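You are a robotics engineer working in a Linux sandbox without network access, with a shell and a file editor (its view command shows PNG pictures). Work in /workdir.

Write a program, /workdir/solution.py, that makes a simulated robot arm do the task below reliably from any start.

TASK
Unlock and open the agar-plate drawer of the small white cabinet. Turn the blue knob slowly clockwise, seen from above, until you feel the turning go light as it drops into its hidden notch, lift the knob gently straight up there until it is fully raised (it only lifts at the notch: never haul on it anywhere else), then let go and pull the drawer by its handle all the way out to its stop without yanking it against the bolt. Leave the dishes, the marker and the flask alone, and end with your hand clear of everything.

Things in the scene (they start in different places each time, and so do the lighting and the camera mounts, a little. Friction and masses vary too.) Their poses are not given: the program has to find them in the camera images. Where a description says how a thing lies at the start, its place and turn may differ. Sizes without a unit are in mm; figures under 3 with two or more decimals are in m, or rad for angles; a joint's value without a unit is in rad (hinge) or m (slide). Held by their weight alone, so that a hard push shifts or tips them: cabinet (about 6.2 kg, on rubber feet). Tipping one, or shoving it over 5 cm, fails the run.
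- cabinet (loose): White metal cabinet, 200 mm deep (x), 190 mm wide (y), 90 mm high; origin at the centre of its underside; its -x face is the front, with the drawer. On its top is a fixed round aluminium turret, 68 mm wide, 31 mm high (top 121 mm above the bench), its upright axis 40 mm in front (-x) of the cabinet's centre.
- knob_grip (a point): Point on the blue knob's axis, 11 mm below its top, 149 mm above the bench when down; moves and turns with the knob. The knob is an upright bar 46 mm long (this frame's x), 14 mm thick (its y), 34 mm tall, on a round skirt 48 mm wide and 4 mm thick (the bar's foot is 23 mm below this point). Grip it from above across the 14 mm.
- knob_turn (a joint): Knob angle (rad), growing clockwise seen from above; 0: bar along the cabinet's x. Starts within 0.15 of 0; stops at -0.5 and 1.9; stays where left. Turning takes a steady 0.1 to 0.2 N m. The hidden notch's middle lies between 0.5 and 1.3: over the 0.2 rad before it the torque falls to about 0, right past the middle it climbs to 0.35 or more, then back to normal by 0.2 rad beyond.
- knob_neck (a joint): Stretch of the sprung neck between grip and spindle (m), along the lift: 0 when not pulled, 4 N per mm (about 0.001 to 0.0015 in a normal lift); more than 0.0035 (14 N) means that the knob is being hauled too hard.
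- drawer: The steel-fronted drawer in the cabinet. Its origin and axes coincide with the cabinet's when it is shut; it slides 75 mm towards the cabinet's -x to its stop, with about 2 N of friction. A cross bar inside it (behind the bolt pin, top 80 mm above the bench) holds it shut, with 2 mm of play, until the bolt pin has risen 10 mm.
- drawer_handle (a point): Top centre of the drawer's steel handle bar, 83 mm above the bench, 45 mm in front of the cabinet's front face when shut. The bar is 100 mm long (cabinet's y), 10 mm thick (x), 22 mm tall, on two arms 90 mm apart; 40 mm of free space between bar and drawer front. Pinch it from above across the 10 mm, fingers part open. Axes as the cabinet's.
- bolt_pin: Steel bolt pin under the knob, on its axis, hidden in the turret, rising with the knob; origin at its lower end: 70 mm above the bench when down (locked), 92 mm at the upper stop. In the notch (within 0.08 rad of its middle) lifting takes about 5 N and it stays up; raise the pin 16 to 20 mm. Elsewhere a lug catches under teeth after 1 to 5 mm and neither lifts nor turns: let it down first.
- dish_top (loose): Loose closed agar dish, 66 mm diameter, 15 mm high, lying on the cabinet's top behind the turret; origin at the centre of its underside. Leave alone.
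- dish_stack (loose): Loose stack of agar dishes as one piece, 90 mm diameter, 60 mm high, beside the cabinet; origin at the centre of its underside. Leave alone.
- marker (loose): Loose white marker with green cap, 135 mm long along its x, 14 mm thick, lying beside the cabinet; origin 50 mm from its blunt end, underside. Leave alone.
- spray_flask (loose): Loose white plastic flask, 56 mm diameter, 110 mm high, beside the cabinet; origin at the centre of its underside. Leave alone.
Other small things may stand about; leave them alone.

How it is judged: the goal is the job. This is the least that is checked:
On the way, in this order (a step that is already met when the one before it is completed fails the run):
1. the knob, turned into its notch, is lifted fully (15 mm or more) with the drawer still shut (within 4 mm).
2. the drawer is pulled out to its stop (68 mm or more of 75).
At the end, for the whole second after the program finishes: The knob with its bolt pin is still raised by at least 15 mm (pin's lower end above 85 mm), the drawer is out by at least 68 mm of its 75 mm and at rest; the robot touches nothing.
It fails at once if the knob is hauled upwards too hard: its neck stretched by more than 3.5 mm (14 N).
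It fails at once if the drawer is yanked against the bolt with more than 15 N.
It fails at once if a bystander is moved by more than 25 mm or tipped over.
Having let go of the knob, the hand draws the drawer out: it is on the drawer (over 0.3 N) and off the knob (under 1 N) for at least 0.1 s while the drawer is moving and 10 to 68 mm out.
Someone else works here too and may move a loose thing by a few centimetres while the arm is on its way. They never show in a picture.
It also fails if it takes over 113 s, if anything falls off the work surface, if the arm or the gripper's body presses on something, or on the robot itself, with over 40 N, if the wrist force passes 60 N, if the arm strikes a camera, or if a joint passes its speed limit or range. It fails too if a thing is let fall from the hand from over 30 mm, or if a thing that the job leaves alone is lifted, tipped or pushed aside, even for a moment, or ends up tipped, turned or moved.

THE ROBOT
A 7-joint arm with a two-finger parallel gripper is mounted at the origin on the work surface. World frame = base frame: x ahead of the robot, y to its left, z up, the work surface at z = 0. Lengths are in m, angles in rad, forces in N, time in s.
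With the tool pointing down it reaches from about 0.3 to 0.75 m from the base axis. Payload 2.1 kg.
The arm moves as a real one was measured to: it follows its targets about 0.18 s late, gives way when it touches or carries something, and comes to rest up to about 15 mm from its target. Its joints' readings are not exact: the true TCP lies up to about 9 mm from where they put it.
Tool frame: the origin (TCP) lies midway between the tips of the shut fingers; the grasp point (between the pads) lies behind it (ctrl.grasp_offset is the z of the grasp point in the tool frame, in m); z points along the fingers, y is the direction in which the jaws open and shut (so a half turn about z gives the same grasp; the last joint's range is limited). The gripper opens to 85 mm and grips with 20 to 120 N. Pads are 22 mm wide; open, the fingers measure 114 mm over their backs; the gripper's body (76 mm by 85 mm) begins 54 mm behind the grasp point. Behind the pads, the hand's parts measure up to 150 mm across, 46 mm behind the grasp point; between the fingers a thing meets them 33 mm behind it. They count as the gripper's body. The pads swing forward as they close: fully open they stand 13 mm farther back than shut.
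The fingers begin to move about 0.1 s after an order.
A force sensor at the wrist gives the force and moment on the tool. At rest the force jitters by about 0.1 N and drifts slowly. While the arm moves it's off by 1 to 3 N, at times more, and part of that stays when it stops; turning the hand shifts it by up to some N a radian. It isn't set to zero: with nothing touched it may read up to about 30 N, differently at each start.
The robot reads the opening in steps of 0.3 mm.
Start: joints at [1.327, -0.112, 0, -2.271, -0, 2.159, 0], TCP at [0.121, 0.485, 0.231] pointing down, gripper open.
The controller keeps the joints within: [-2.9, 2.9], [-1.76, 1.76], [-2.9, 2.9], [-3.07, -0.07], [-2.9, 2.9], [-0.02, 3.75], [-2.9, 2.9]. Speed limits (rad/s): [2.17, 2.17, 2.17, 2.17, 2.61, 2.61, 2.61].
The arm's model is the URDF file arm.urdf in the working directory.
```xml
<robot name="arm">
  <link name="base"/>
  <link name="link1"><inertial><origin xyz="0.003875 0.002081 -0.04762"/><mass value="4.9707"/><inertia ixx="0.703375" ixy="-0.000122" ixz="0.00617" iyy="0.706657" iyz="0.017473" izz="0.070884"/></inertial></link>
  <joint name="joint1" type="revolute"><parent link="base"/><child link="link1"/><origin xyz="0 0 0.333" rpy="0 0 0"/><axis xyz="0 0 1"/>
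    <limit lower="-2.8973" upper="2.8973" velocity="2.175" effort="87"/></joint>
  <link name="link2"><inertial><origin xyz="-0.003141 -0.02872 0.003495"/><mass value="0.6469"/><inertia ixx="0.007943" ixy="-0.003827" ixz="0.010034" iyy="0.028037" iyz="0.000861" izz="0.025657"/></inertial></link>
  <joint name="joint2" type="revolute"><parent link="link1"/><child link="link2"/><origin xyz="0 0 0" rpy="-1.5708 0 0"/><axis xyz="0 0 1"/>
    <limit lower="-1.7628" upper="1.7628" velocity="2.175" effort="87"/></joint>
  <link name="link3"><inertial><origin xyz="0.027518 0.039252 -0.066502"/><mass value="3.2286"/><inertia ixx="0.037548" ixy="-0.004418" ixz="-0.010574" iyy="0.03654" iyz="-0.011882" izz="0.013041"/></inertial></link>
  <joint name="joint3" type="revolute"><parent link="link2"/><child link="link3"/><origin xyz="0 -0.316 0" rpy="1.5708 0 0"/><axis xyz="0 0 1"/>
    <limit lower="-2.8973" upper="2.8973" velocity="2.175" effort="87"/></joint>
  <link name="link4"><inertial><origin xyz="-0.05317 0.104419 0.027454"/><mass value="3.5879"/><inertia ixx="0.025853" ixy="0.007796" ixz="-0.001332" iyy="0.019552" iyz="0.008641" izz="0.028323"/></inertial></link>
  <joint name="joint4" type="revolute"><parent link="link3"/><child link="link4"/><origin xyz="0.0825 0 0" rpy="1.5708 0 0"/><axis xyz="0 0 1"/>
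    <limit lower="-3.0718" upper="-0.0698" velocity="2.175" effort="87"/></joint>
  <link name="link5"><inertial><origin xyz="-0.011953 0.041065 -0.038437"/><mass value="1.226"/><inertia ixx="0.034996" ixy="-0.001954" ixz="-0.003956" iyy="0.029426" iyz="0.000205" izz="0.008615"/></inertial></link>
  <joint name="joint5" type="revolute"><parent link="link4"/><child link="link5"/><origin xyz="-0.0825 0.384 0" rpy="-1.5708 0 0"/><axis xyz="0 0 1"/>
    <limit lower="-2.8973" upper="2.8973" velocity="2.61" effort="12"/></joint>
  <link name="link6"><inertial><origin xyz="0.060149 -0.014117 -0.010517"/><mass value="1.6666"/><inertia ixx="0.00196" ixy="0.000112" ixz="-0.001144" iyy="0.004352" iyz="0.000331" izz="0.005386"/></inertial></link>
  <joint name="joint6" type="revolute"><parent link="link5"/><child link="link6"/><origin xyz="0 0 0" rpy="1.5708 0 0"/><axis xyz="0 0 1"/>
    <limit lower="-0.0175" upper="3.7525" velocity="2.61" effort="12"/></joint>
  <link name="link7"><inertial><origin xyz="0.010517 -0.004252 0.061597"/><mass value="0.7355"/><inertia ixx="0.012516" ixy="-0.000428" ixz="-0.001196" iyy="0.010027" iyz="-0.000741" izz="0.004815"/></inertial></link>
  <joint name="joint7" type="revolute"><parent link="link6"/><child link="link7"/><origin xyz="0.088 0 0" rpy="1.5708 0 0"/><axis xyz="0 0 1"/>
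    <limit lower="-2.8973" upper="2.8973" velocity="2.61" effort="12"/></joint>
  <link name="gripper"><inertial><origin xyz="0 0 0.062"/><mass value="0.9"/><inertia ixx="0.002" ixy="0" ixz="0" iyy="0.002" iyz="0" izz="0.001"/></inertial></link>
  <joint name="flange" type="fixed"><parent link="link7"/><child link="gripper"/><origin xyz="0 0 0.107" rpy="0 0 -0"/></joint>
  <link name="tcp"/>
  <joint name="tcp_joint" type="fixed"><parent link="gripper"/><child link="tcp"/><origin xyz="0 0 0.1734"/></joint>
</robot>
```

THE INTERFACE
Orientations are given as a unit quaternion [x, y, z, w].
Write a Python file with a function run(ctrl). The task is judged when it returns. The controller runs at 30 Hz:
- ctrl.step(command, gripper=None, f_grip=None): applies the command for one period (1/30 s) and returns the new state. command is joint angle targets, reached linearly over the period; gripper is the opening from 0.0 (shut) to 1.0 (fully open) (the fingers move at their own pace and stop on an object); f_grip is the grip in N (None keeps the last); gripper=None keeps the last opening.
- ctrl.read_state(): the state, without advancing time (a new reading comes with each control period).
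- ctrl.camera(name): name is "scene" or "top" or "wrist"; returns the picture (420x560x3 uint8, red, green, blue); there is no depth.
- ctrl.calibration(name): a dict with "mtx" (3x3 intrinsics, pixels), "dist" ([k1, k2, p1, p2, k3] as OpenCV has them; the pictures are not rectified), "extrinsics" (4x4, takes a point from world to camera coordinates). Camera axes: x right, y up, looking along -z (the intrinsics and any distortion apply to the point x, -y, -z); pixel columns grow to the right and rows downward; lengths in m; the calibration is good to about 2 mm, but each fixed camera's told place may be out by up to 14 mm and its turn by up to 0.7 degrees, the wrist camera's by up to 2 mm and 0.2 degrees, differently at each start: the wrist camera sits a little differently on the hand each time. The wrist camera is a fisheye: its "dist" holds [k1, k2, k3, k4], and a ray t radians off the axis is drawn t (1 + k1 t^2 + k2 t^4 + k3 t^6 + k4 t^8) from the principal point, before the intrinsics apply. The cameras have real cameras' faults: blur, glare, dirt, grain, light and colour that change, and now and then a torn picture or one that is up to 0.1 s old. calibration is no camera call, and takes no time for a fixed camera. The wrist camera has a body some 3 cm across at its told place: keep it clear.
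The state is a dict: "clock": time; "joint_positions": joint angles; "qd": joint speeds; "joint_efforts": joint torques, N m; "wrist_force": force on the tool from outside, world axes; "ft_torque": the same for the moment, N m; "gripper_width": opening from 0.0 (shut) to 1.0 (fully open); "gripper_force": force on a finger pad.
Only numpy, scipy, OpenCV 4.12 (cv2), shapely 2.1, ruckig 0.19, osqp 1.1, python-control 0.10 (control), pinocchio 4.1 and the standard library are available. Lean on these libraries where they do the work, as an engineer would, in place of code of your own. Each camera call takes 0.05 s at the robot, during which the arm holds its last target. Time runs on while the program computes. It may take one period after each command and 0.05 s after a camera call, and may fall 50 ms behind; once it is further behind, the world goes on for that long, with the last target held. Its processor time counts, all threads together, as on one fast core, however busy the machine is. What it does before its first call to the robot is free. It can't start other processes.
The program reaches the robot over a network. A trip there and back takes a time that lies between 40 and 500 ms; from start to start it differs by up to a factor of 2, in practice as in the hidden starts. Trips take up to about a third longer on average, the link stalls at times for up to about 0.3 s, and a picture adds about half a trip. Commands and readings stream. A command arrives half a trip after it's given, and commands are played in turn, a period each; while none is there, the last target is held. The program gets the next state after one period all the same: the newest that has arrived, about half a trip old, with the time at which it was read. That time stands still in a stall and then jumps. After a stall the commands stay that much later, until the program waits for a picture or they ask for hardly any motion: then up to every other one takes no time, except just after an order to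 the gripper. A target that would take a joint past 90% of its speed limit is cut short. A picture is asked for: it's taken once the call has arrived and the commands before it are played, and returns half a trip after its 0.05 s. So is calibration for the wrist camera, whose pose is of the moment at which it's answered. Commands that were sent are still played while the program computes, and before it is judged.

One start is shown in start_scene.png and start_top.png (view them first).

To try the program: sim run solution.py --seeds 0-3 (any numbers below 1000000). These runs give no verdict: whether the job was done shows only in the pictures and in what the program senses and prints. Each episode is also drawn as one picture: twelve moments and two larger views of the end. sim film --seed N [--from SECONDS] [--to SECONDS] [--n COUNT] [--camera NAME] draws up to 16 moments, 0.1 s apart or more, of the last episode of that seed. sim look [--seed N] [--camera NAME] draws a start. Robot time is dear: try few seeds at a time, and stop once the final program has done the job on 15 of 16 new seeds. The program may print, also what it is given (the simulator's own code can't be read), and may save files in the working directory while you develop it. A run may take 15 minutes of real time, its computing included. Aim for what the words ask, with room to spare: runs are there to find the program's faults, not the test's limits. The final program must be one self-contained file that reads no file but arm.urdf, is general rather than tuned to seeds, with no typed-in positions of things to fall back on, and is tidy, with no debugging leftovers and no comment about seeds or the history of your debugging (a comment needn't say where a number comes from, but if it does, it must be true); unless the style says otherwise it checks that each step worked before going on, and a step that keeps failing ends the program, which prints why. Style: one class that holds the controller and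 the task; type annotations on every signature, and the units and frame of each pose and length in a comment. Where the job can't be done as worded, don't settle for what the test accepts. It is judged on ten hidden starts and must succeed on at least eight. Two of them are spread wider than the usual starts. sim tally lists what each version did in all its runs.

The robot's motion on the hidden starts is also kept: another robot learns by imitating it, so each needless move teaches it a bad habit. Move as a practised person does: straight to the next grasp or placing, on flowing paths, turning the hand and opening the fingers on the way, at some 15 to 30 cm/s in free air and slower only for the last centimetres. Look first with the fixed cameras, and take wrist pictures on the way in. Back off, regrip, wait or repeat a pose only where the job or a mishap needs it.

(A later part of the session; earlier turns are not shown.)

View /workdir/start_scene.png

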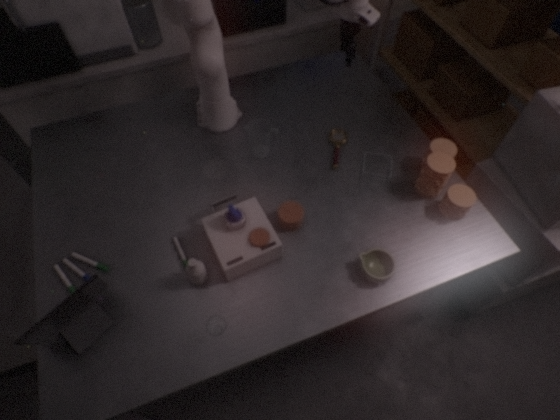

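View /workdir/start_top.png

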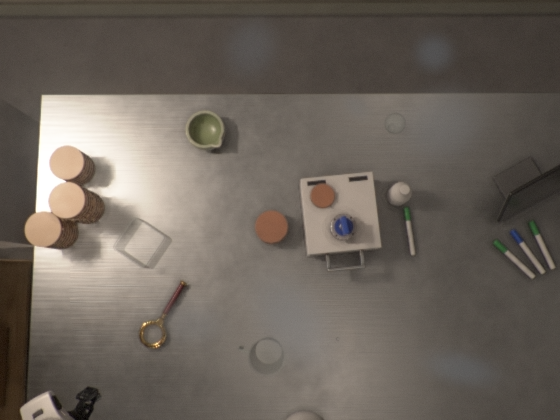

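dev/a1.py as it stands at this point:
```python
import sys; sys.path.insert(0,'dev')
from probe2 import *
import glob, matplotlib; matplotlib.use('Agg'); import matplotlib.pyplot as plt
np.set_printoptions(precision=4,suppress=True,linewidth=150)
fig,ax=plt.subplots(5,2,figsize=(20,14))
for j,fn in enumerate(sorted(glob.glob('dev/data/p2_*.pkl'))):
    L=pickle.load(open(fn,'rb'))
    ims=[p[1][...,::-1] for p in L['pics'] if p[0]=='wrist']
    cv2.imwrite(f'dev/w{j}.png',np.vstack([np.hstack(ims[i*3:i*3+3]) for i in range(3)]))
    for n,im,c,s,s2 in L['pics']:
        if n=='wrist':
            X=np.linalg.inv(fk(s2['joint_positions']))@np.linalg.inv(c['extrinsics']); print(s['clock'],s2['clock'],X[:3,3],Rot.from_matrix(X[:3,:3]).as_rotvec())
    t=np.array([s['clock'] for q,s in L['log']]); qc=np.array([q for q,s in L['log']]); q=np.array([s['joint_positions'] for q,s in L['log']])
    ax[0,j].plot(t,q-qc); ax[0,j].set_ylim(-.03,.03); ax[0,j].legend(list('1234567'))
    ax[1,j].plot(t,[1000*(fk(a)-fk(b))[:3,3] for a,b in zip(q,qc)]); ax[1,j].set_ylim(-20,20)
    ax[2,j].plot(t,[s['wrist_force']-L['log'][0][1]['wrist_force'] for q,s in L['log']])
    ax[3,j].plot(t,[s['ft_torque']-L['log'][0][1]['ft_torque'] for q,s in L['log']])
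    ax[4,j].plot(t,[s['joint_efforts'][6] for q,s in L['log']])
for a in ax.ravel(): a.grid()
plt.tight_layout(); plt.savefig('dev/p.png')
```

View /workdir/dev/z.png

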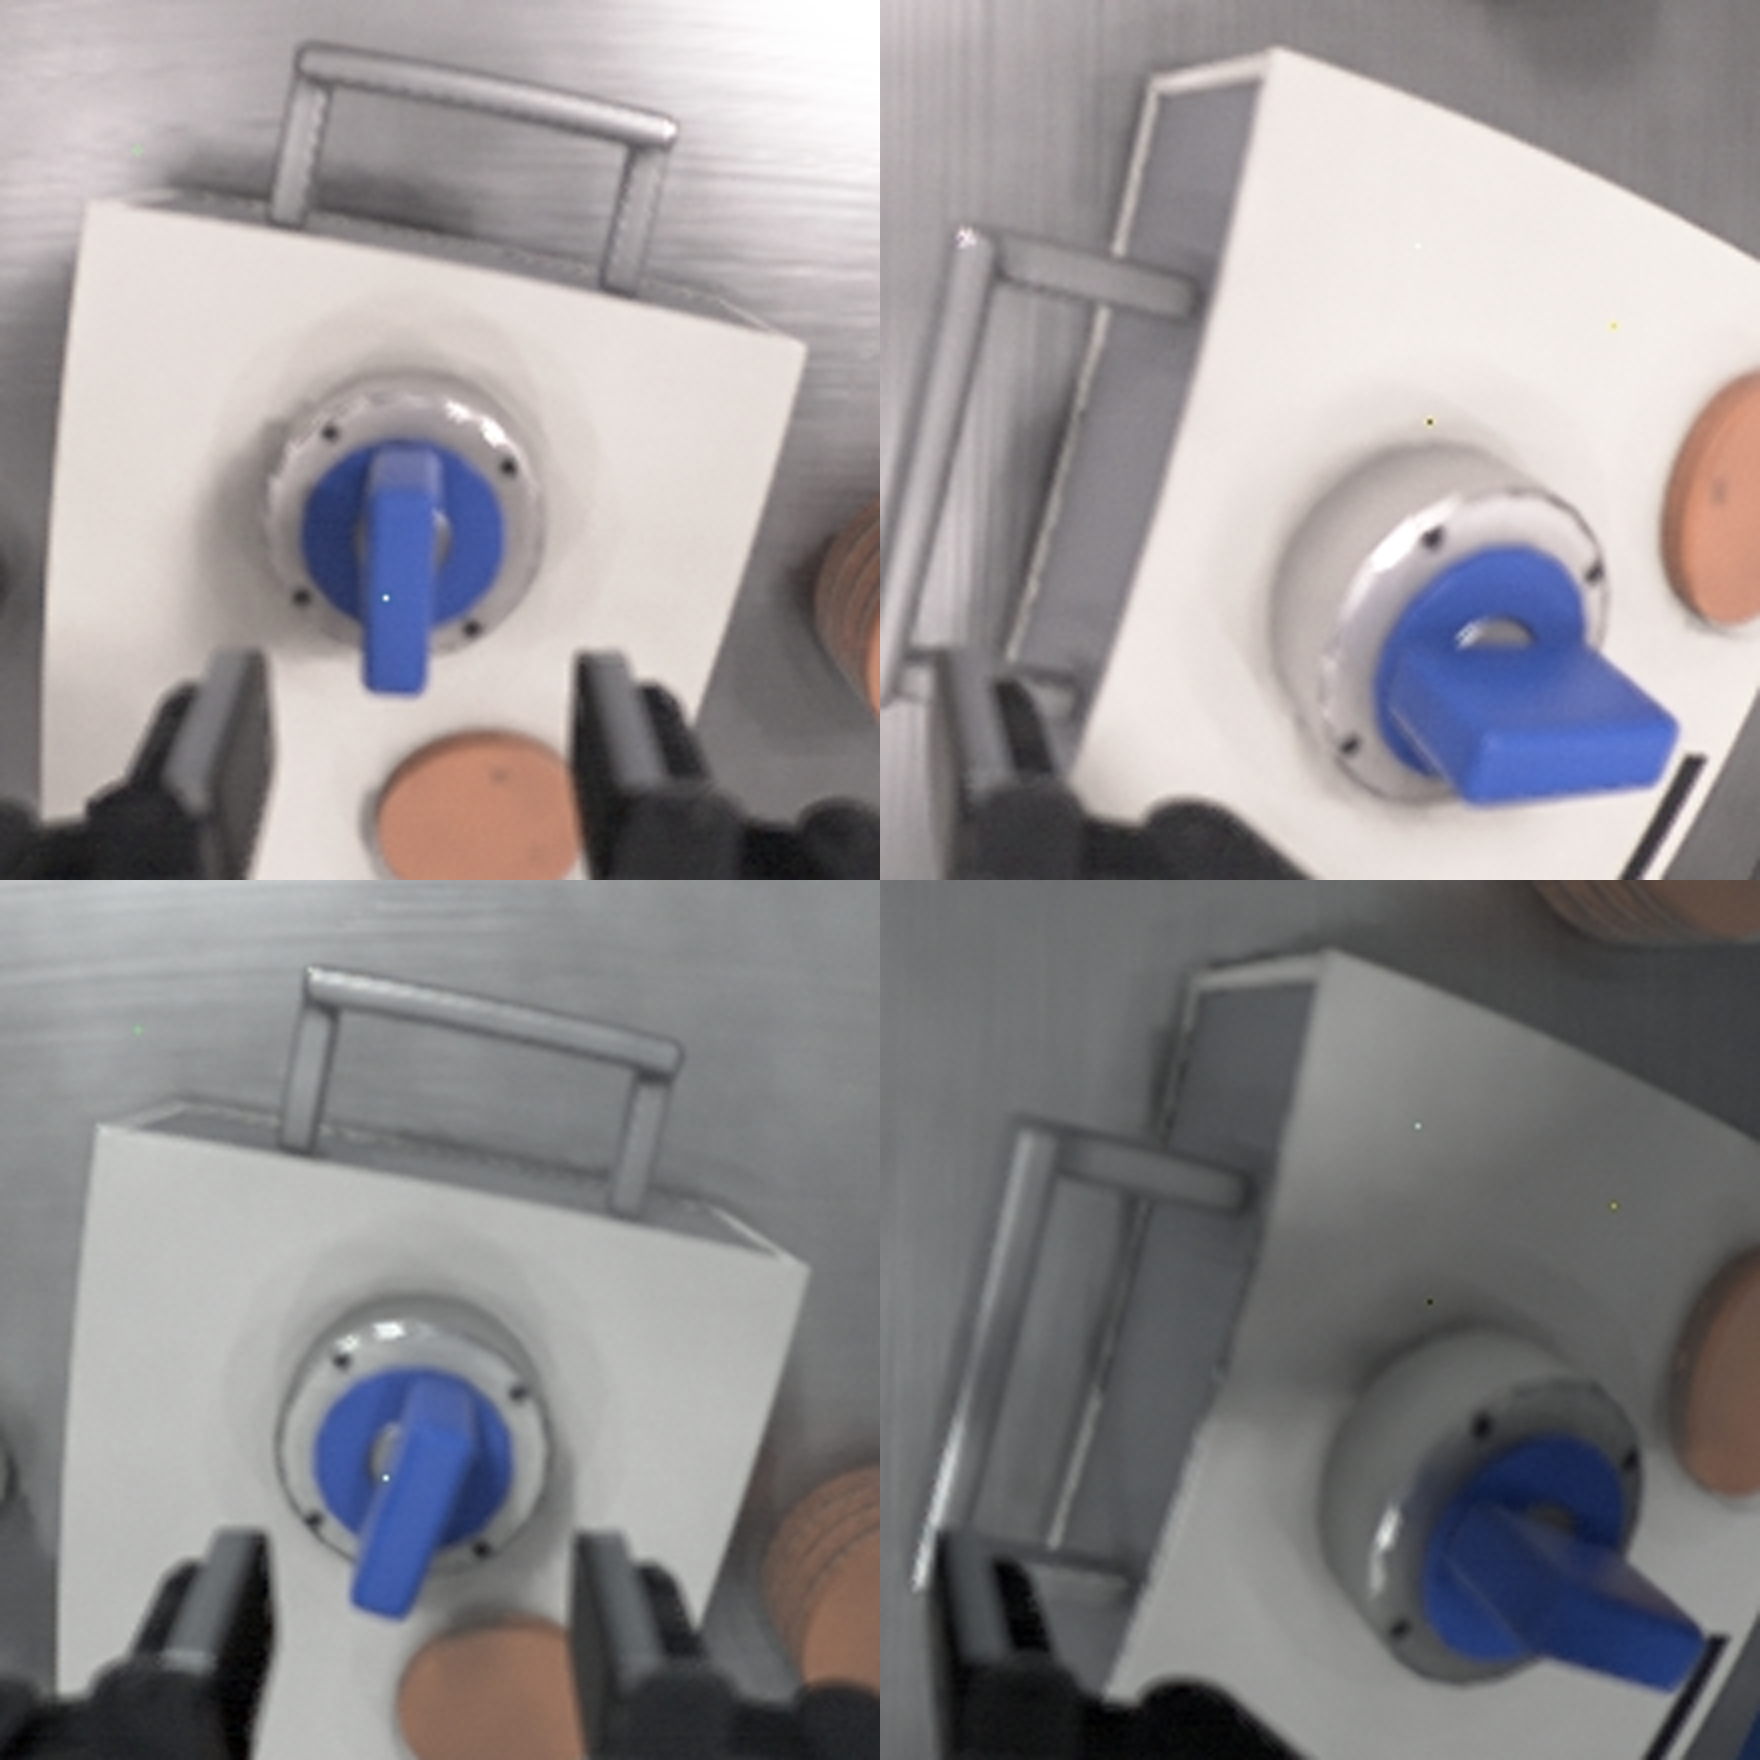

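```bash
cd /workdir; cat > solution.py <<'E'
"""Unlock the cabinet's drawer by its knob and pull the drawer open.

Units are m, rad, N and s. Frames:
  world    the robot's base frame, as the joint readings have it; z up
  cabinet  origin at the centre of its underside, -x out of the drawer, z up
  knob     the cabinet frame moved to the knob's axis, turning and rising with it
  tool     origin at the TCP, z along the fingers, y across the jaws
The hand always points down; its yaw is the world heading of the tool's x axis.
A "layout" is [x, y, z, yaw, turn, lift]: the cabinet's origin (m, world) and
heading (rad, world), the knob's clockwise angle (rad) and its rise (m).
"""
from __future__ import annotations

import itertools
from typing import Any

import cv2
import numpy as np
import pinocchio as pin
import ruckig
import shapely
from scipy.interpolate import BPoly
from scipy.ndimage import map_coordinates
from scipy.optimize import least_squares

Array = np.ndarray
View = dict[str, Any]  # a picture's grey and blue maps with its camera's calibration

DT = 1 / 30  # s, control period
UP = np.array([0.0, 0.0, 1.0])  # world

# The cabinet (m, cabinet frame).
TOP_CORNERS = np.array([[-0.1, -0.095, 0.09], [0.1, -0.095, 0.09],
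                        [0.1, 0.095, 0.09], [-0.1, 0.095, 0.09]])
KNOB_AXIS = np.array([-0.04, 0.0, 0.0])
HANDLE_TOP = np.array([-0.145, 0.0, 0.083])
DRAWER_TRAVEL = 0.075

# The knob (m, knob frame).
SKIRT_RADIUS, SKIRT_BOTTOM, SKIRT_TOP = 0.024, 0.122, 0.126
BAR_HALF_LENGTH, BAR_HALF_THICKNESS, BAR_TOP = 0.023, 0.007, 0.160
KNOB_GRIP_HEIGHT = 0.153  # of the grasp point: keeps the fingertips off the skirt
NECK_STIFFNESS = 4000.0  # N/m

# The arm's servo, fitted to recorded motion: a spring and damper at each joint,
# another pair at the flange (three forces, three moments), and dry friction.
JOINT_STIFFNESS = np.array([40.0, 30.0, 50.0, 25.0, 35.0, 25.0, 10.0])  # N m/rad
JOINT_DAMPING = np.array([4.0, 6.0, 5.0, 5.0, 3.0, 2.0, 1.0])  # N m s/rad
FLANGE_STIFFNESS = np.repeat([400.0, 15.0], 3)  # N/m, N m/rad
FLANGE_DAMPING = np.repeat([37.0, 2.0], 3)  # N s/m, N m s/rad
JOINT_FRICTION = np.array([0.8, 1.05, 0.7, 1.0, 0.6, 0.42, 0.5])  # N m

# The gripper.
FULL_OPENING = 0.085  # m
KNOB_OPENING, HANDLE_OPENING = 0.044, 0.034  # m, between the pads on the way in
KNOB_GRIP_FORCE, HANDLE_GRIP_FORCE = 60.0, 40.0  # N


class DrawerTask:
    """The robot's controller together with the steps of the job."""

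    def __init__(self, ctrl: Any) -> None:
        self.ctrl = ctrl
        self.model = pin.buildModelFromUrdf("arm.urdf")
        self.data = self.model.createData()
        self.tcp_id = self.model.getFrameId("tcp")
        self.flange_id = self.model.getFrameId("gripper")
        self.state = ctrl.read_state()
        self.q_ref = np.array(self.state["joint_positions"])  # rad
        self.qd_ref = np.zeros(7)  # rad/s
        self.qdd_ref = np.zeros(7)  # rad/s^2
        self.slip = np.zeros(7)  # -1..1, the way each joint last moved
        self.pos, self.yaw = self.hand()  # reference TCP (m, world) and yaw (rad)
        self.opening = FULL_OPENING  # m, ordered
        self.grip_force = KNOB_GRIP_FORCE  # N
        self.recent = [self.state]  # the last few readings
        self.force_zero = np.zeros(3)  # N, world
        self.torque_zero = np.zeros(3)  # N m, world
        self.wrist_lens: dict[str, Array] = {}
        self.tool_to_camera = np.eye(4)  # m, tool frame to wrist camera frame
        self.layout = np.zeros(6)

    # ------------------------------------------------------------------ arm

    def tcp_pose(self, q: Array) -> Array:
        """4x4 pose (m, world) of the tool at the joint angles q (rad)."""
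        pin.framesForwardKinematics(self.model, self.data, q)
        return self.data.oMf[self.tcp_id].homogeneous.copy()

    def jacobian(self, q: Array, frame: int) -> Array:
        """6x7 Jacobian of a frame, in world axes."""
        return pin.computeFrameJacobian(self.model, self.data, q, frame, pin.LOCAL_WORLD_ALIGNED)

    def hand(self) -> tuple[Array, float]:
        """Measured TCP position (m, world) and yaw (rad, world)."""
        pose = self.tcp_pose(self.state["joint_positions"])
        return pose[:3, 3], float(np.arctan2(pose[1, 0], pose[0, 0]))

    def solve_joints(self, pos: Array, yaw: float) -> Array:
        """Joint angles (rad) for the TCP at pos (m, world), with the elbow upright."""
        attitude = pin.rpy.rpyToMatrix(np.pi, 0.0, yaw)
        q = self.q_ref.copy()
        free = [0, 1, 3, 4, 5, 6]
        for _ in range(3):
            pose = self.tcp_pose(q)
            error = np.r_[pos - pose[:3, 3], pin.log3(attitude @ pose[:3, :3].T)]
            q[free] += np.linalg.solve(self.jacobian(q, self.tcp_id)[:, free], error)
        if np.any(q < self.model.lowerPositionLimit) or np.any(q > self.model.upperPositionLimit) \
                or np.abs(q - self.q_ref).max() > 2.0 * DT:
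            raise RuntimeError(f"the hand cannot reach {pos.round(3)}")
        return q

    def step(self, pos: Array, yaw: float, push: Array | None = None) -> None:
        """Aim the TCP at pos (m, world) for one period, pressing with push (N, world).

        The servo is a soft spring, so the joint targets lead the reference by the
        stretch that pays for friction, damping, inertia and the push.
        """
        q = self.solve_joints(pos, yaw)
        qd = (q - self.q_ref) / DT
        self.qdd_ref += 0.5 * (np.clip((qd - self.qd_ref) / DT, -3.0, 3.0) - self.qdd_ref)
        self.slip = np.clip(self.slip + np.clip(qd / 0.02, -0.35, 0.35), -1.0, 1.0)
        self.q_ref, self.qd_ref, self.pos, self.yaw = q, qd, pos.copy(), yaw

        jac = self.jacobian(q, self.flange_id)
        stiffness = np.diag(JOINT_STIFFNESS) + jac.T @ np.diag(FLANGE_STIFFNESS) @ jac
        damping = np.diag(JOINT_DAMPING) + jac.T @ np.diag(FLANGE_DAMPING) @ jac
        inertia = pin.crba(self.model, self.data, q)
        torque = JOINT_FRICTION * self.slip + damping @ qd + inertia @ self.qdd_ref
        if push is not None:
            torque += self.jacobian(q, self.tcp_id)[:3].T @ push
        self.state = self.ctrl.step(q + np.linalg.solve(stiffness, torque),
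                                    gripper=self.opening / FULL_OPENING, f_grip=self.grip_force)
        self.recent = self.recent[-5:] + [self.state]

    def hold(self, seconds: float) -> None:
        """Keep the reference where it is."""
        for _ in range(round(seconds / DT)):
            self.step(self.pos, self.yaw)

    def tare(self) -> None:
        """Zero the wrist sensor on the last few readings; the hand must touch nothing."""
        self.force_zero = np.mean([s["wrist_force"] for s in self.recent], axis=0)
        self.torque_zero = np.mean([s["ft_torque"] for s in self.recent], axis=0)

    def force(self) -> Array:
        """Force on the tool (N, world), lightly smoothed."""
        return np.mean([s["wrist_force"] for s in self.recent[-3:]], axis=0) - self.force_zero

    def twist(self) -> float:
        """Moment (N m) with which the hand is turning something clockwise."""
        axis = self.tcp_pose(self.state["joint_positions"])[:3, 2]
        moment = np.mean([s["ft_torque"] for s in self.recent[-2:]], axis=0) - self.torque_zero
        return float(-moment @ axis)

    @staticmethod
    def pace(length: float, speed: float, creep: float) -> Array:
        """Distance (m) covered at each period along a path; the last `creep` m are slow."""
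        creep = min(creep, length / 2)
        slow = min(0.05, np.sqrt(0.3 * creep))  # m/s
        legs = [(0.0, 0.0, length - creep, slow, speed)]
        if creep > 0:
            legs.append((length - creep, slow, length, 0.0, slow))
        plans = []
        for start, start_speed, end, end_speed, top_speed in legs:
            goal, plan = ruckig.InputParameter(1), ruckig.Trajectory(1)
            goal.current_position, goal.current_velocity = [start], [start_speed]
            goal.target_position, goal.target_velocity = [end], [end_speed]
            goal.max_velocity, goal.max_acceleration, goal.max_jerk = [top_speed], [0.6], [2.5]
            ruckig.Ruckig(1).calculate(goal, plan)
            plans.append(plan)
        first, last = plans[0], plans[-1]
        times = np.arange(DT, sum(plan.duration for plan in plans) + DT, DT)
        return np.array([first.at_time(t)[0][0] if t <= first.duration or last is first
                         else last.at_time(t - first.duration)[0][0] for t in times])

    def glide(self, points: list[Array], yaw: float, speed: float = 0.28, creep: float = 0.0,
              turn_span: tuple[float, float] = (0.0, 1.0), opening: float | None = None,
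              force_limit: float = np.inf) -> bool:
        """Follow the Bezier curve from here through the control points (m, world).

        The hand turns to yaw (rad, world) and the jaws go to opening (m) over the share
        turn_span of the way. Stops and returns False on a force above force_limit (N).
        """
        curve = BPoly(np.array([self.pos, *points])[:, None, :], [0.0, 1.0])
        knots = np.linspace(0.0, 1.0, 1500)
        arc = np.r_[0.0, np.cumsum(np.linalg.norm(np.diff(curve(knots), axis=0), axis=1))]
        start_yaw = self.yaw
        for distance in self.pace(arc[-1], speed, creep):
            share = np.interp(distance / arc[-1], turn_span, [0.0, 1.0])
            if opening is not None and share > 0:
                self.opening = opening
            self.step(curve(np.interp(distance, arc, knots)),
                      start_yaw + (yaw - start_yaw) * share ** 2 * (3 - 2 * share))
            if np.linalg.norm(self.force()) > force_limit:
                return False
        return True

    def width(self) -> float:
        """Measured opening of the jaws (m)."""
        return self.state["gripper_width"] * FULL_OPENING

    def pinch(self, thickness: float, grip_force: float) -> bool:
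        """Shut the jaws; True if they stop on something of that thickness (m)."""
        self.opening, self.grip_force = 0.0, grip_force
        for _ in range(75):
            self.step(self.pos, self.yaw)
            moved = np.ptp([s["gripper_width"] for s in self.recent[-4:]]) * FULL_OPENING
            if moved < 0.0005 and (self.state["gripper_force"] > 0.4 * grip_force or self.width() < 0.002):
                break
        return abs(self.width() - thickness) < 0.004

    def release(self, opening: float) -> None:
        """Open the jaws to opening (m) and wait until the pads are off what they held."""
        clear = min(self.width() + 0.006, opening - 0.002)  # m
        self.opening = opening
        for _ in range(60):
            self.step(self.pos, self.yaw)
            if self.width() > clear:
                return
        raise RuntimeError("the gripper does not open")

    # --------------------------------------------------------------- vision

    def take_view(self, camera: str) -> View:
        """Take a picture and pair it with the camera's calibration at that moment."""
        picture = cv2.medianBlur(self.ctrl.camera(camera), 3).astype(np.float32)
        self.state = self.ctrl.read_state()
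        if camera == "wrist":
            world_to_tool = np.linalg.inv(self.tcp_pose(self.state["joint_positions"]))
            view = dict(self.wrist_lens, extrinsics=self.tool_to_camera @ world_to_tool)
        else:
            view = dict(self.ctrl.calibration(camera))
        blue = picture[..., 2] - np.maximum(picture[..., 0], picture[..., 1])
        view.update(fisheye=camera == "wrist", grey=picture.mean(axis=2), blue=blue,
                    blueness=cv2.GaussianBlur(blue / (picture[..., 2] + 10), (0, 0), 1.0))
        return view

    @staticmethod
    def project(view: View, points: Array) -> Array:
        """Pixels (column, row) of points (m, world)."""
        local = (points @ view["extrinsics"][:3, :3].T + view["extrinsics"][:3, 3]) * [1, -1, -1]
        lens = cv2.fisheye if view["fisheye"] else cv2
        pixels = lens.projectPoints(local.reshape(-1, 1, 3), np.zeros(3), np.zeros(3),
                                    view["mtx"], view["dist"])[0]
        return pixels.reshape(*points.shape[:-1], 2)

    @staticmethod
    def back_project(view: View, pixel: Array, height: float) -> Array:
        """The point (m, world) seen at a pixel, given its height (m, world)."""
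        lens = cv2.fisheye if view["fisheye"] else cv2
        x, y = lens.undistortPoints(pixel.reshape(1, 1, 2), view["mtx"], view["dist"]).ravel()
        camera = np.linalg.inv(view["extrinsics"])
        ray = camera[:3, :3] @ [x, -y, -1.0]
        return camera[:3, 3] + ray * (height - camera[2, 3]) / ray[2]

    @staticmethod
    def on_cabinet(layout: Array, points: Array) -> Array:
        """Points (m, cabinet frame) in the world (m)."""
        return points @ pin.rpy.rpyToMatrix(0.0, 0.0, layout[3]).T + layout[:3]

    def on_knob(self, layout: Array, points: Array) -> Array:
        """Points (m, knob frame) in the world (m)."""
        turned = points @ pin.rpy.rpyToMatrix(0.0, 0.0, -layout[4]).T
        return self.on_cabinet(layout, turned + KNOB_AXIS + layout[5] * UP)

    @staticmethod
    def edge_samples(corners: Array, count: int) -> tuple[Array, Array]:
        """Points (m, the corners' frame) round a closed polygon, and 1 mm steps along it."""
        sides = np.roll(corners, -1, axis=0) - corners
        points = corners[:, None] + np.linspace(0.1, 0.9, count)[:, None] * sides[:, None]
        steps = 0.001 * sides / np.linalg.norm(sides, axis=1, keepdims=True)
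        return points.reshape(-1, 3), np.repeat(steps, count, axis=0)

    def knob_outline(self, view: View, layout: Array) -> tuple[Array, Array]:
        """Edge samples (m, knob frame) that lie on the knob's silhouette in this view."""
        angles = np.linspace(0.0, 2 * np.pi, 36, endpoint=False)
        rim = SKIRT_RADIUS * np.c_[np.cos(angles), np.sin(angles), np.zeros(36)]
        rims = [rim + height * UP for height in (SKIRT_BOTTOM, SKIRT_TOP)]
        section = np.array([[-1, -1, 0], [1, -1, 0], [1, 1, 0], [-1, 1, 0]]) \
            * [BAR_HALF_LENGTH, BAR_HALF_THICKNESS, 0.0]
        foot, top = section + SKIRT_TOP * UP, section + BAR_TOP * UP
        parts = [shapely.MultiPoint(self.project(view, self.on_knob(layout, np.vstack(part)))).convex_hull
                 for part in (rims, [foot, top])]
        samples = [self.edge_samples(rim, 1) for rim in rims] + [self.edge_samples(top, 8)] \
            + [self.edge_samples(np.array(pair), 3) for pair in zip(foot, top)]
        points, steps = (np.vstack(column) for column in zip(*samples))
        pixels = shapely.points(self.project(view, self.on_knob(layout, points)))
        outside = shapely.distance(shapely.union_all(parts).boundary, pixels) < 0.3
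        return points[outside], steps[outside]

    def unhidden(self, view: View, pixels: Array) -> Array:
        """Which pixels are in the picture and, for the wrist camera, clear of the fingers."""
        inside = np.all((pixels > 8) & (pixels < np.array(view["grey"].shape[::-1]) - 8), axis=-1)
        if not view["fisheye"]:
            return inside
        tip = self.project(dict(view, extrinsics=self.tool_to_camera), np.zeros(3))
        across, below = np.abs(pixels[..., 0] - tip[0]), pixels[..., 1] - tip[1] + 6
        return inside & ((below < 0) | (across > 75 + 1.3 * below) | ((across < 25) & (below < 45)))

    @staticmethod
    def normals(pixels: Array, pixels_along: Array) -> Array:
        """Unit normals, in the picture, of edges that run from pixels to pixels_along."""
        along = pixels_along - pixels
        return along[..., ::-1] * [1, -1] / np.linalg.norm(along, axis=-1, keepdims=True)

    @staticmethod
    def sample(image: Array, pixels: Array) -> Array:
        """Interpolated values of an image at pixels (column, row)."""
        return map_coordinates(image, [pixels[..., 1], pixels[..., 0]], order=1, mode="nearest")

    def knob_candidates(self, view: View) -> list[Array]:
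        """Positions (m, world) of the blue patches that are about as large as the knob."""
        mask = (view["blueness"] > 0.25).astype(np.uint8)
        _, _, stats, centres = cv2.connectedComponentsWithStats(mask)
        found = []
        for area, centre in zip(stats[1:, cv2.CC_STAT_AREA], centres[1:]):
            if area < 40:
                continue
            point = self.back_project(view, centre, SKIRT_TOP + 0.008)
            spans = self.project(view, point + SKIRT_RADIUS * np.eye(3)[:2]) - centre
            if 0.45 < area / (np.pi * abs(np.linalg.det(spans))) < 2.5 and 0.3 < np.hypot(*point[:2]) < 0.9:
                found.append(point)
        return found

    def search_layout(self, view: View, yaws: Array, turn: float, lift: float) -> Array | None:
        """Rough layout: the blue patch and heading (rad, world) that best fit the top's edges."""
        points, steps = self.edge_samples(TOP_CORNERS, 10)
        shade = cv2.GaussianBlur(np.log(view["grey"] + 10), (0, 0), 2.0 if view["fisheye"] else 1.0)
        reach = 4.0 if view["fisheye"] else 1.5  # pixels
        layouts = [np.r_[knob * [1, 1, 0] - self.on_cabinet(np.r_[0, 0, 0, yaw], KNOB_AXIS), yaw, turn, lift]
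                   for knob, yaw in itertools.product(self.knob_candidates(view), yaws)]
        if not layouts:
            return None
        pixels, along = (self.project(view, np.array([self.on_cabinet(layout, local) for layout in layouts]))
                         for local in (points, points + steps))
        offsets = reach * self.normals(pixels, along)
        contrast = np.abs(self.sample(shade, pixels + offsets) - self.sample(shade, pixels - offsets))
        return layouts[np.argmax((np.tanh(contrast / 0.15) * self.unhidden(view, pixels)).sum(axis=1))]

    def match_edges(self, view: View, image: Array, points: Array, steps: Array,
                    reach: float) -> tuple[Array, Array, Array]:
        """Look for the strongest edge within reach (pixels) across each model edge.

        points and steps are in m, world. Returns which points found one, the edges'
        pixels and their normals.
        """
        pixels = self.project(view, points)
        normals = self.normals(pixels, self.project(view, points + steps))
        offsets = np.arange(-reach - 0.5, reach + 0.6, 0.25)
        profiles = self.sample(image, pixels[:, None] + offsets[:, None] * normals[:, None])
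        slopes, offsets = np.abs(profiles[:, 4:] - profiles[:, :-4]), offsets[2:-2]
        best = np.argmax(slopes * (1 - 0.3 * (offsets / reach) ** 2), axis=1)
        peak = slopes[np.arange(len(best)), best]
        weights = np.maximum(slopes - 0.6 * peak[:, None], 0) * (np.abs(offsets - offsets[best, None]) <= 1.5)
        shift = weights @ offsets / (weights.sum(axis=1) + 1e-9)
        found = (peak > 1.5) & (best > 0) & (best < len(offsets) - 1) & self.unhidden(view, pixels)
        return found, (pixels + shift[:, None] * normals)[found], normals[found]

    def fit_layout(self, view: View, guess: Array, spread: Array) -> Array | None:
        """Fit the cabinet's top and the knob's silhouette to a picture; None if they don't fit.

        spread is how far each entry of the layout may be expected to differ from guess.
        """
        grey, blue = (cv2.GaussianBlur(view[name], (0, 0), 0.8) for name in ("grey", "blue"))
        top, top_steps = self.edge_samples(TOP_CORNERS, 20)
        layout = guess
        for reach in (12.0, 6.0, 3.0, 2.0) if view["fisheye"] else (3.0, 2.0):
            knob, knob_steps = self.knob_outline(view, layout)
            top_world, knob_world = self.on_cabinet(layout, top), self.on_knob(layout, knob)
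            top_found, *top_edges = self.match_edges(
                view, grey, top_world, self.on_cabinet(layout, top + top_steps) - top_world, reach)
            knob_found, *knob_edges = self.match_edges(
                view, blue, knob_world, self.on_knob(layout, knob + knob_steps) - knob_world, reach)
            edges, normals = (np.vstack(pair) for pair in zip(top_edges, knob_edges))
            if top_found.sum() < 15 or knob_found.sum() < 15:
                return None

            def misfit(trial: Array) -> Array:
                """Distances (pixels) from model edges to found edges, then the pull of the guess."""
                model = np.vstack([self.on_cabinet(trial, top[top_found]), self.on_knob(trial, knob[knob_found])])
                return np.r_[((self.project(view, model) - edges) * normals).sum(axis=1), (trial - guess) / spread]

            fit = least_squares(misfit, layout, loss="cauchy", f_scale=reach / 3, max_nfev=8,
                                x_scale=[0.001, 0.001, 0.001, 0.01, 0.03, 0.001])
            layout = fit.x
        close = np.abs(fit.fun[:len(edges)]) < 1.2
        top_share = close[:top_found.sum()].sum() / self.unhidden(view, self.project(view, top_world)).sum()
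        knob_share = close[top_found.sum():].sum() / self.unhidden(view, self.project(view, knob_world)).sum()
        self.dbg = (top_share, knob_share, edges, close)
        return layout if top_share > 0.55 and knob_share > 0.55 else None

    def survey(self) -> None:
        """Find the cabinet with the fixed cameras and note how the wrist camera sits."""
        wrist = self.ctrl.calibration("wrist")
        self.wrist_lens = {"mtx": wrist["mtx"], "dist": wrist["dist"]}
        self.tool_to_camera = wrist["extrinsics"] @ self.tcp_pose(self.ctrl.read_state()["joint_positions"])
        spread = np.array([0.01, 0.01, 0.0002, 0.1, 0.02, 0.0002])
        for camera in ("top", "top", "scene", "top", "scene", "top"):
            view = self.take_view(camera)
            guess = self.search_layout(view, np.arange(-1.2, 1.2, 0.025), 0.0, 0.0)
            layout = None if guess is None else self.fit_layout(view, guess, spread)
            if layout is not None:
                self.layout = layout
                return
        raise RuntimeError("the cabinet is not to be seen in the fixed cameras")

    def look_closely(self) -> None:
        """Measure the layout with the wrist camera; the cabinet may have been moved."""
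        spread = np.array([0.03, 0.03, 0.01, 0.2, 0.3, 0.01])
        for _ in range(4):
            view = self.take_view("wrist")
            guess = self.search_layout(view, self.layout[3] + np.arange(-0.5, 0.5, 0.025), *self.layout[4:])
            layout = None if guess is None else self.fit_layout(view, guess, spread)
            if layout is not None:
                self.layout = layout
                return
        raise RuntimeError("the wrist camera cannot make out the cabinet")
E
cat > dev/vis.py <<'E'
import sys,pickle,glob,time; sys.path.insert(0,'.')
import numpy as np, cv2, solution as S
np.set_printoptions(precision=4,suppress=True,linewidth=150)
class Fake:
    grasp_offset=-0.0187
    def __init__(s): s.q=np.array([1.327,-0.112,0,-2.271,0,2.159,0])
    def read_state(s): return dict(joint_positions=s.q,gripper_width=.5)
    def camera(s,n): return s.im
    def calibration(s,n): return s.c
def draw(T,view,im,lay,sc,ctr=None,half=130):
    im=cv2.resize(im[...,::-1].copy(),None,fx=sc,fy=sc,interpolation=cv2.INTER_CUBIC)
    if lay is None: return cv2.resize(im,(2*half*sc,2*half*sc))
    P=np.vstack([T.on_cabinet(lay,T.edge_samples(S.TOP_CORNERS,20)[0]),T.on_knob(lay,T.knob_outline(view,lay)[0]),T.on_cabinet(lay,S.HANDLE_TOP+np.linspace(-.05,.05,11)[:,None]*[0,1,0])])
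    px=T.project(view,P)
    for p,u in zip(px,T.unhidden(view,px)): cv2.circle(im,tuple(((p+.5)*sc).astype(int)),1,(0,0,255) if u else (0,255,255),-1)
    c=(T.project(view,T.on_cabinet(lay,np.array([-.04,0,.09])))*sc)
    return cv2.getRectSubPix(im,(2*half*sc,2*half*sc),tuple(c))
def tile(ims,n):
    ims=ims+[np.zeros_like(ims[0])]*(-len(ims)%n); return np.vstack([np.hstack(ims[i:i+n]) for i in range(0,len(ims),n)])
if __name__=='__main__':
    f=Fake(); T=S.DrawerTask(f); out=[]
    for fn in sorted(glob.glob('dev/data/p2_*.pkl')):
        L=pickle.load(open(fn,'rb'))
        for i,(n,im,c,s,s2) in enumerate(L['pics']):
            f.im,f.c,f.q=im,c,s['joint_positions']; t0=time.process_time()
            if n=='top': topc=c
            if i==2:
                T.wrist_lens=dict(mtx=c['mtx'],dist=c['dist']); T.tool_to_camera=c['extrinsics']@T.tcp_pose(f.q); continue
            v=T.take_view(n); g=T.search_layout(v,np.arange(-1.2,1.2,.025) if n!='wrist' else np.arange(-.5,.5,.025),0,0)
            lay=None if g is None else T.fit_layout(v,g,np.array([0.03, 0.03, 0.01, 0.2, 0.3, 0.01]) if n=='wrist' else np.array([0.01, 0.01, 0.0002, 0.1, 0.02, 0.0002]))
            print(n,g,lay,np.array(T.dbg[:2]),round(time.process_time()-t0,3))
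            if i in(4,5,8,9): out.append(draw(T,v,im,lay,2))
    cv2.imwrite('dev/z.png',tile(out,4)); out=[]
    for fn in sorted(glob.glob('dev/data/look_top*')):
        f.im=cv2.imread(fn)[...,::-1].copy(); f.c=topc; v=T.take_view('top'); g=T.search_layout(v,np.arange(-1.2,1.2,.025),0,0)
        lay=None if g is None else T.fit_layout(v,g,np.array([0.01, 0.01, 0.0002, 0.1, 0.02, 0.0002])); print(fn,g,lay,np.array(T.dbg[:2])); out.append(draw(T,v,f.im,lay,3,half=65))
    cv2.imwrite('dev/m.png',tile(out,4))
E
OMP_NUM_THREADS=1 python dev/vis.py
```

View /workdir/dev/z.png

```text
Traceback (most recent call last):
  File "/workdir/dev/vis.py", line 31, in <module>
    print(n,g,lay,np.array(T.dbg[:2]),round(time.process_time()-t0,3))
                           ^^^^^
AttributeError: 'DrawerTask' object has no attribute 'dbg'
```

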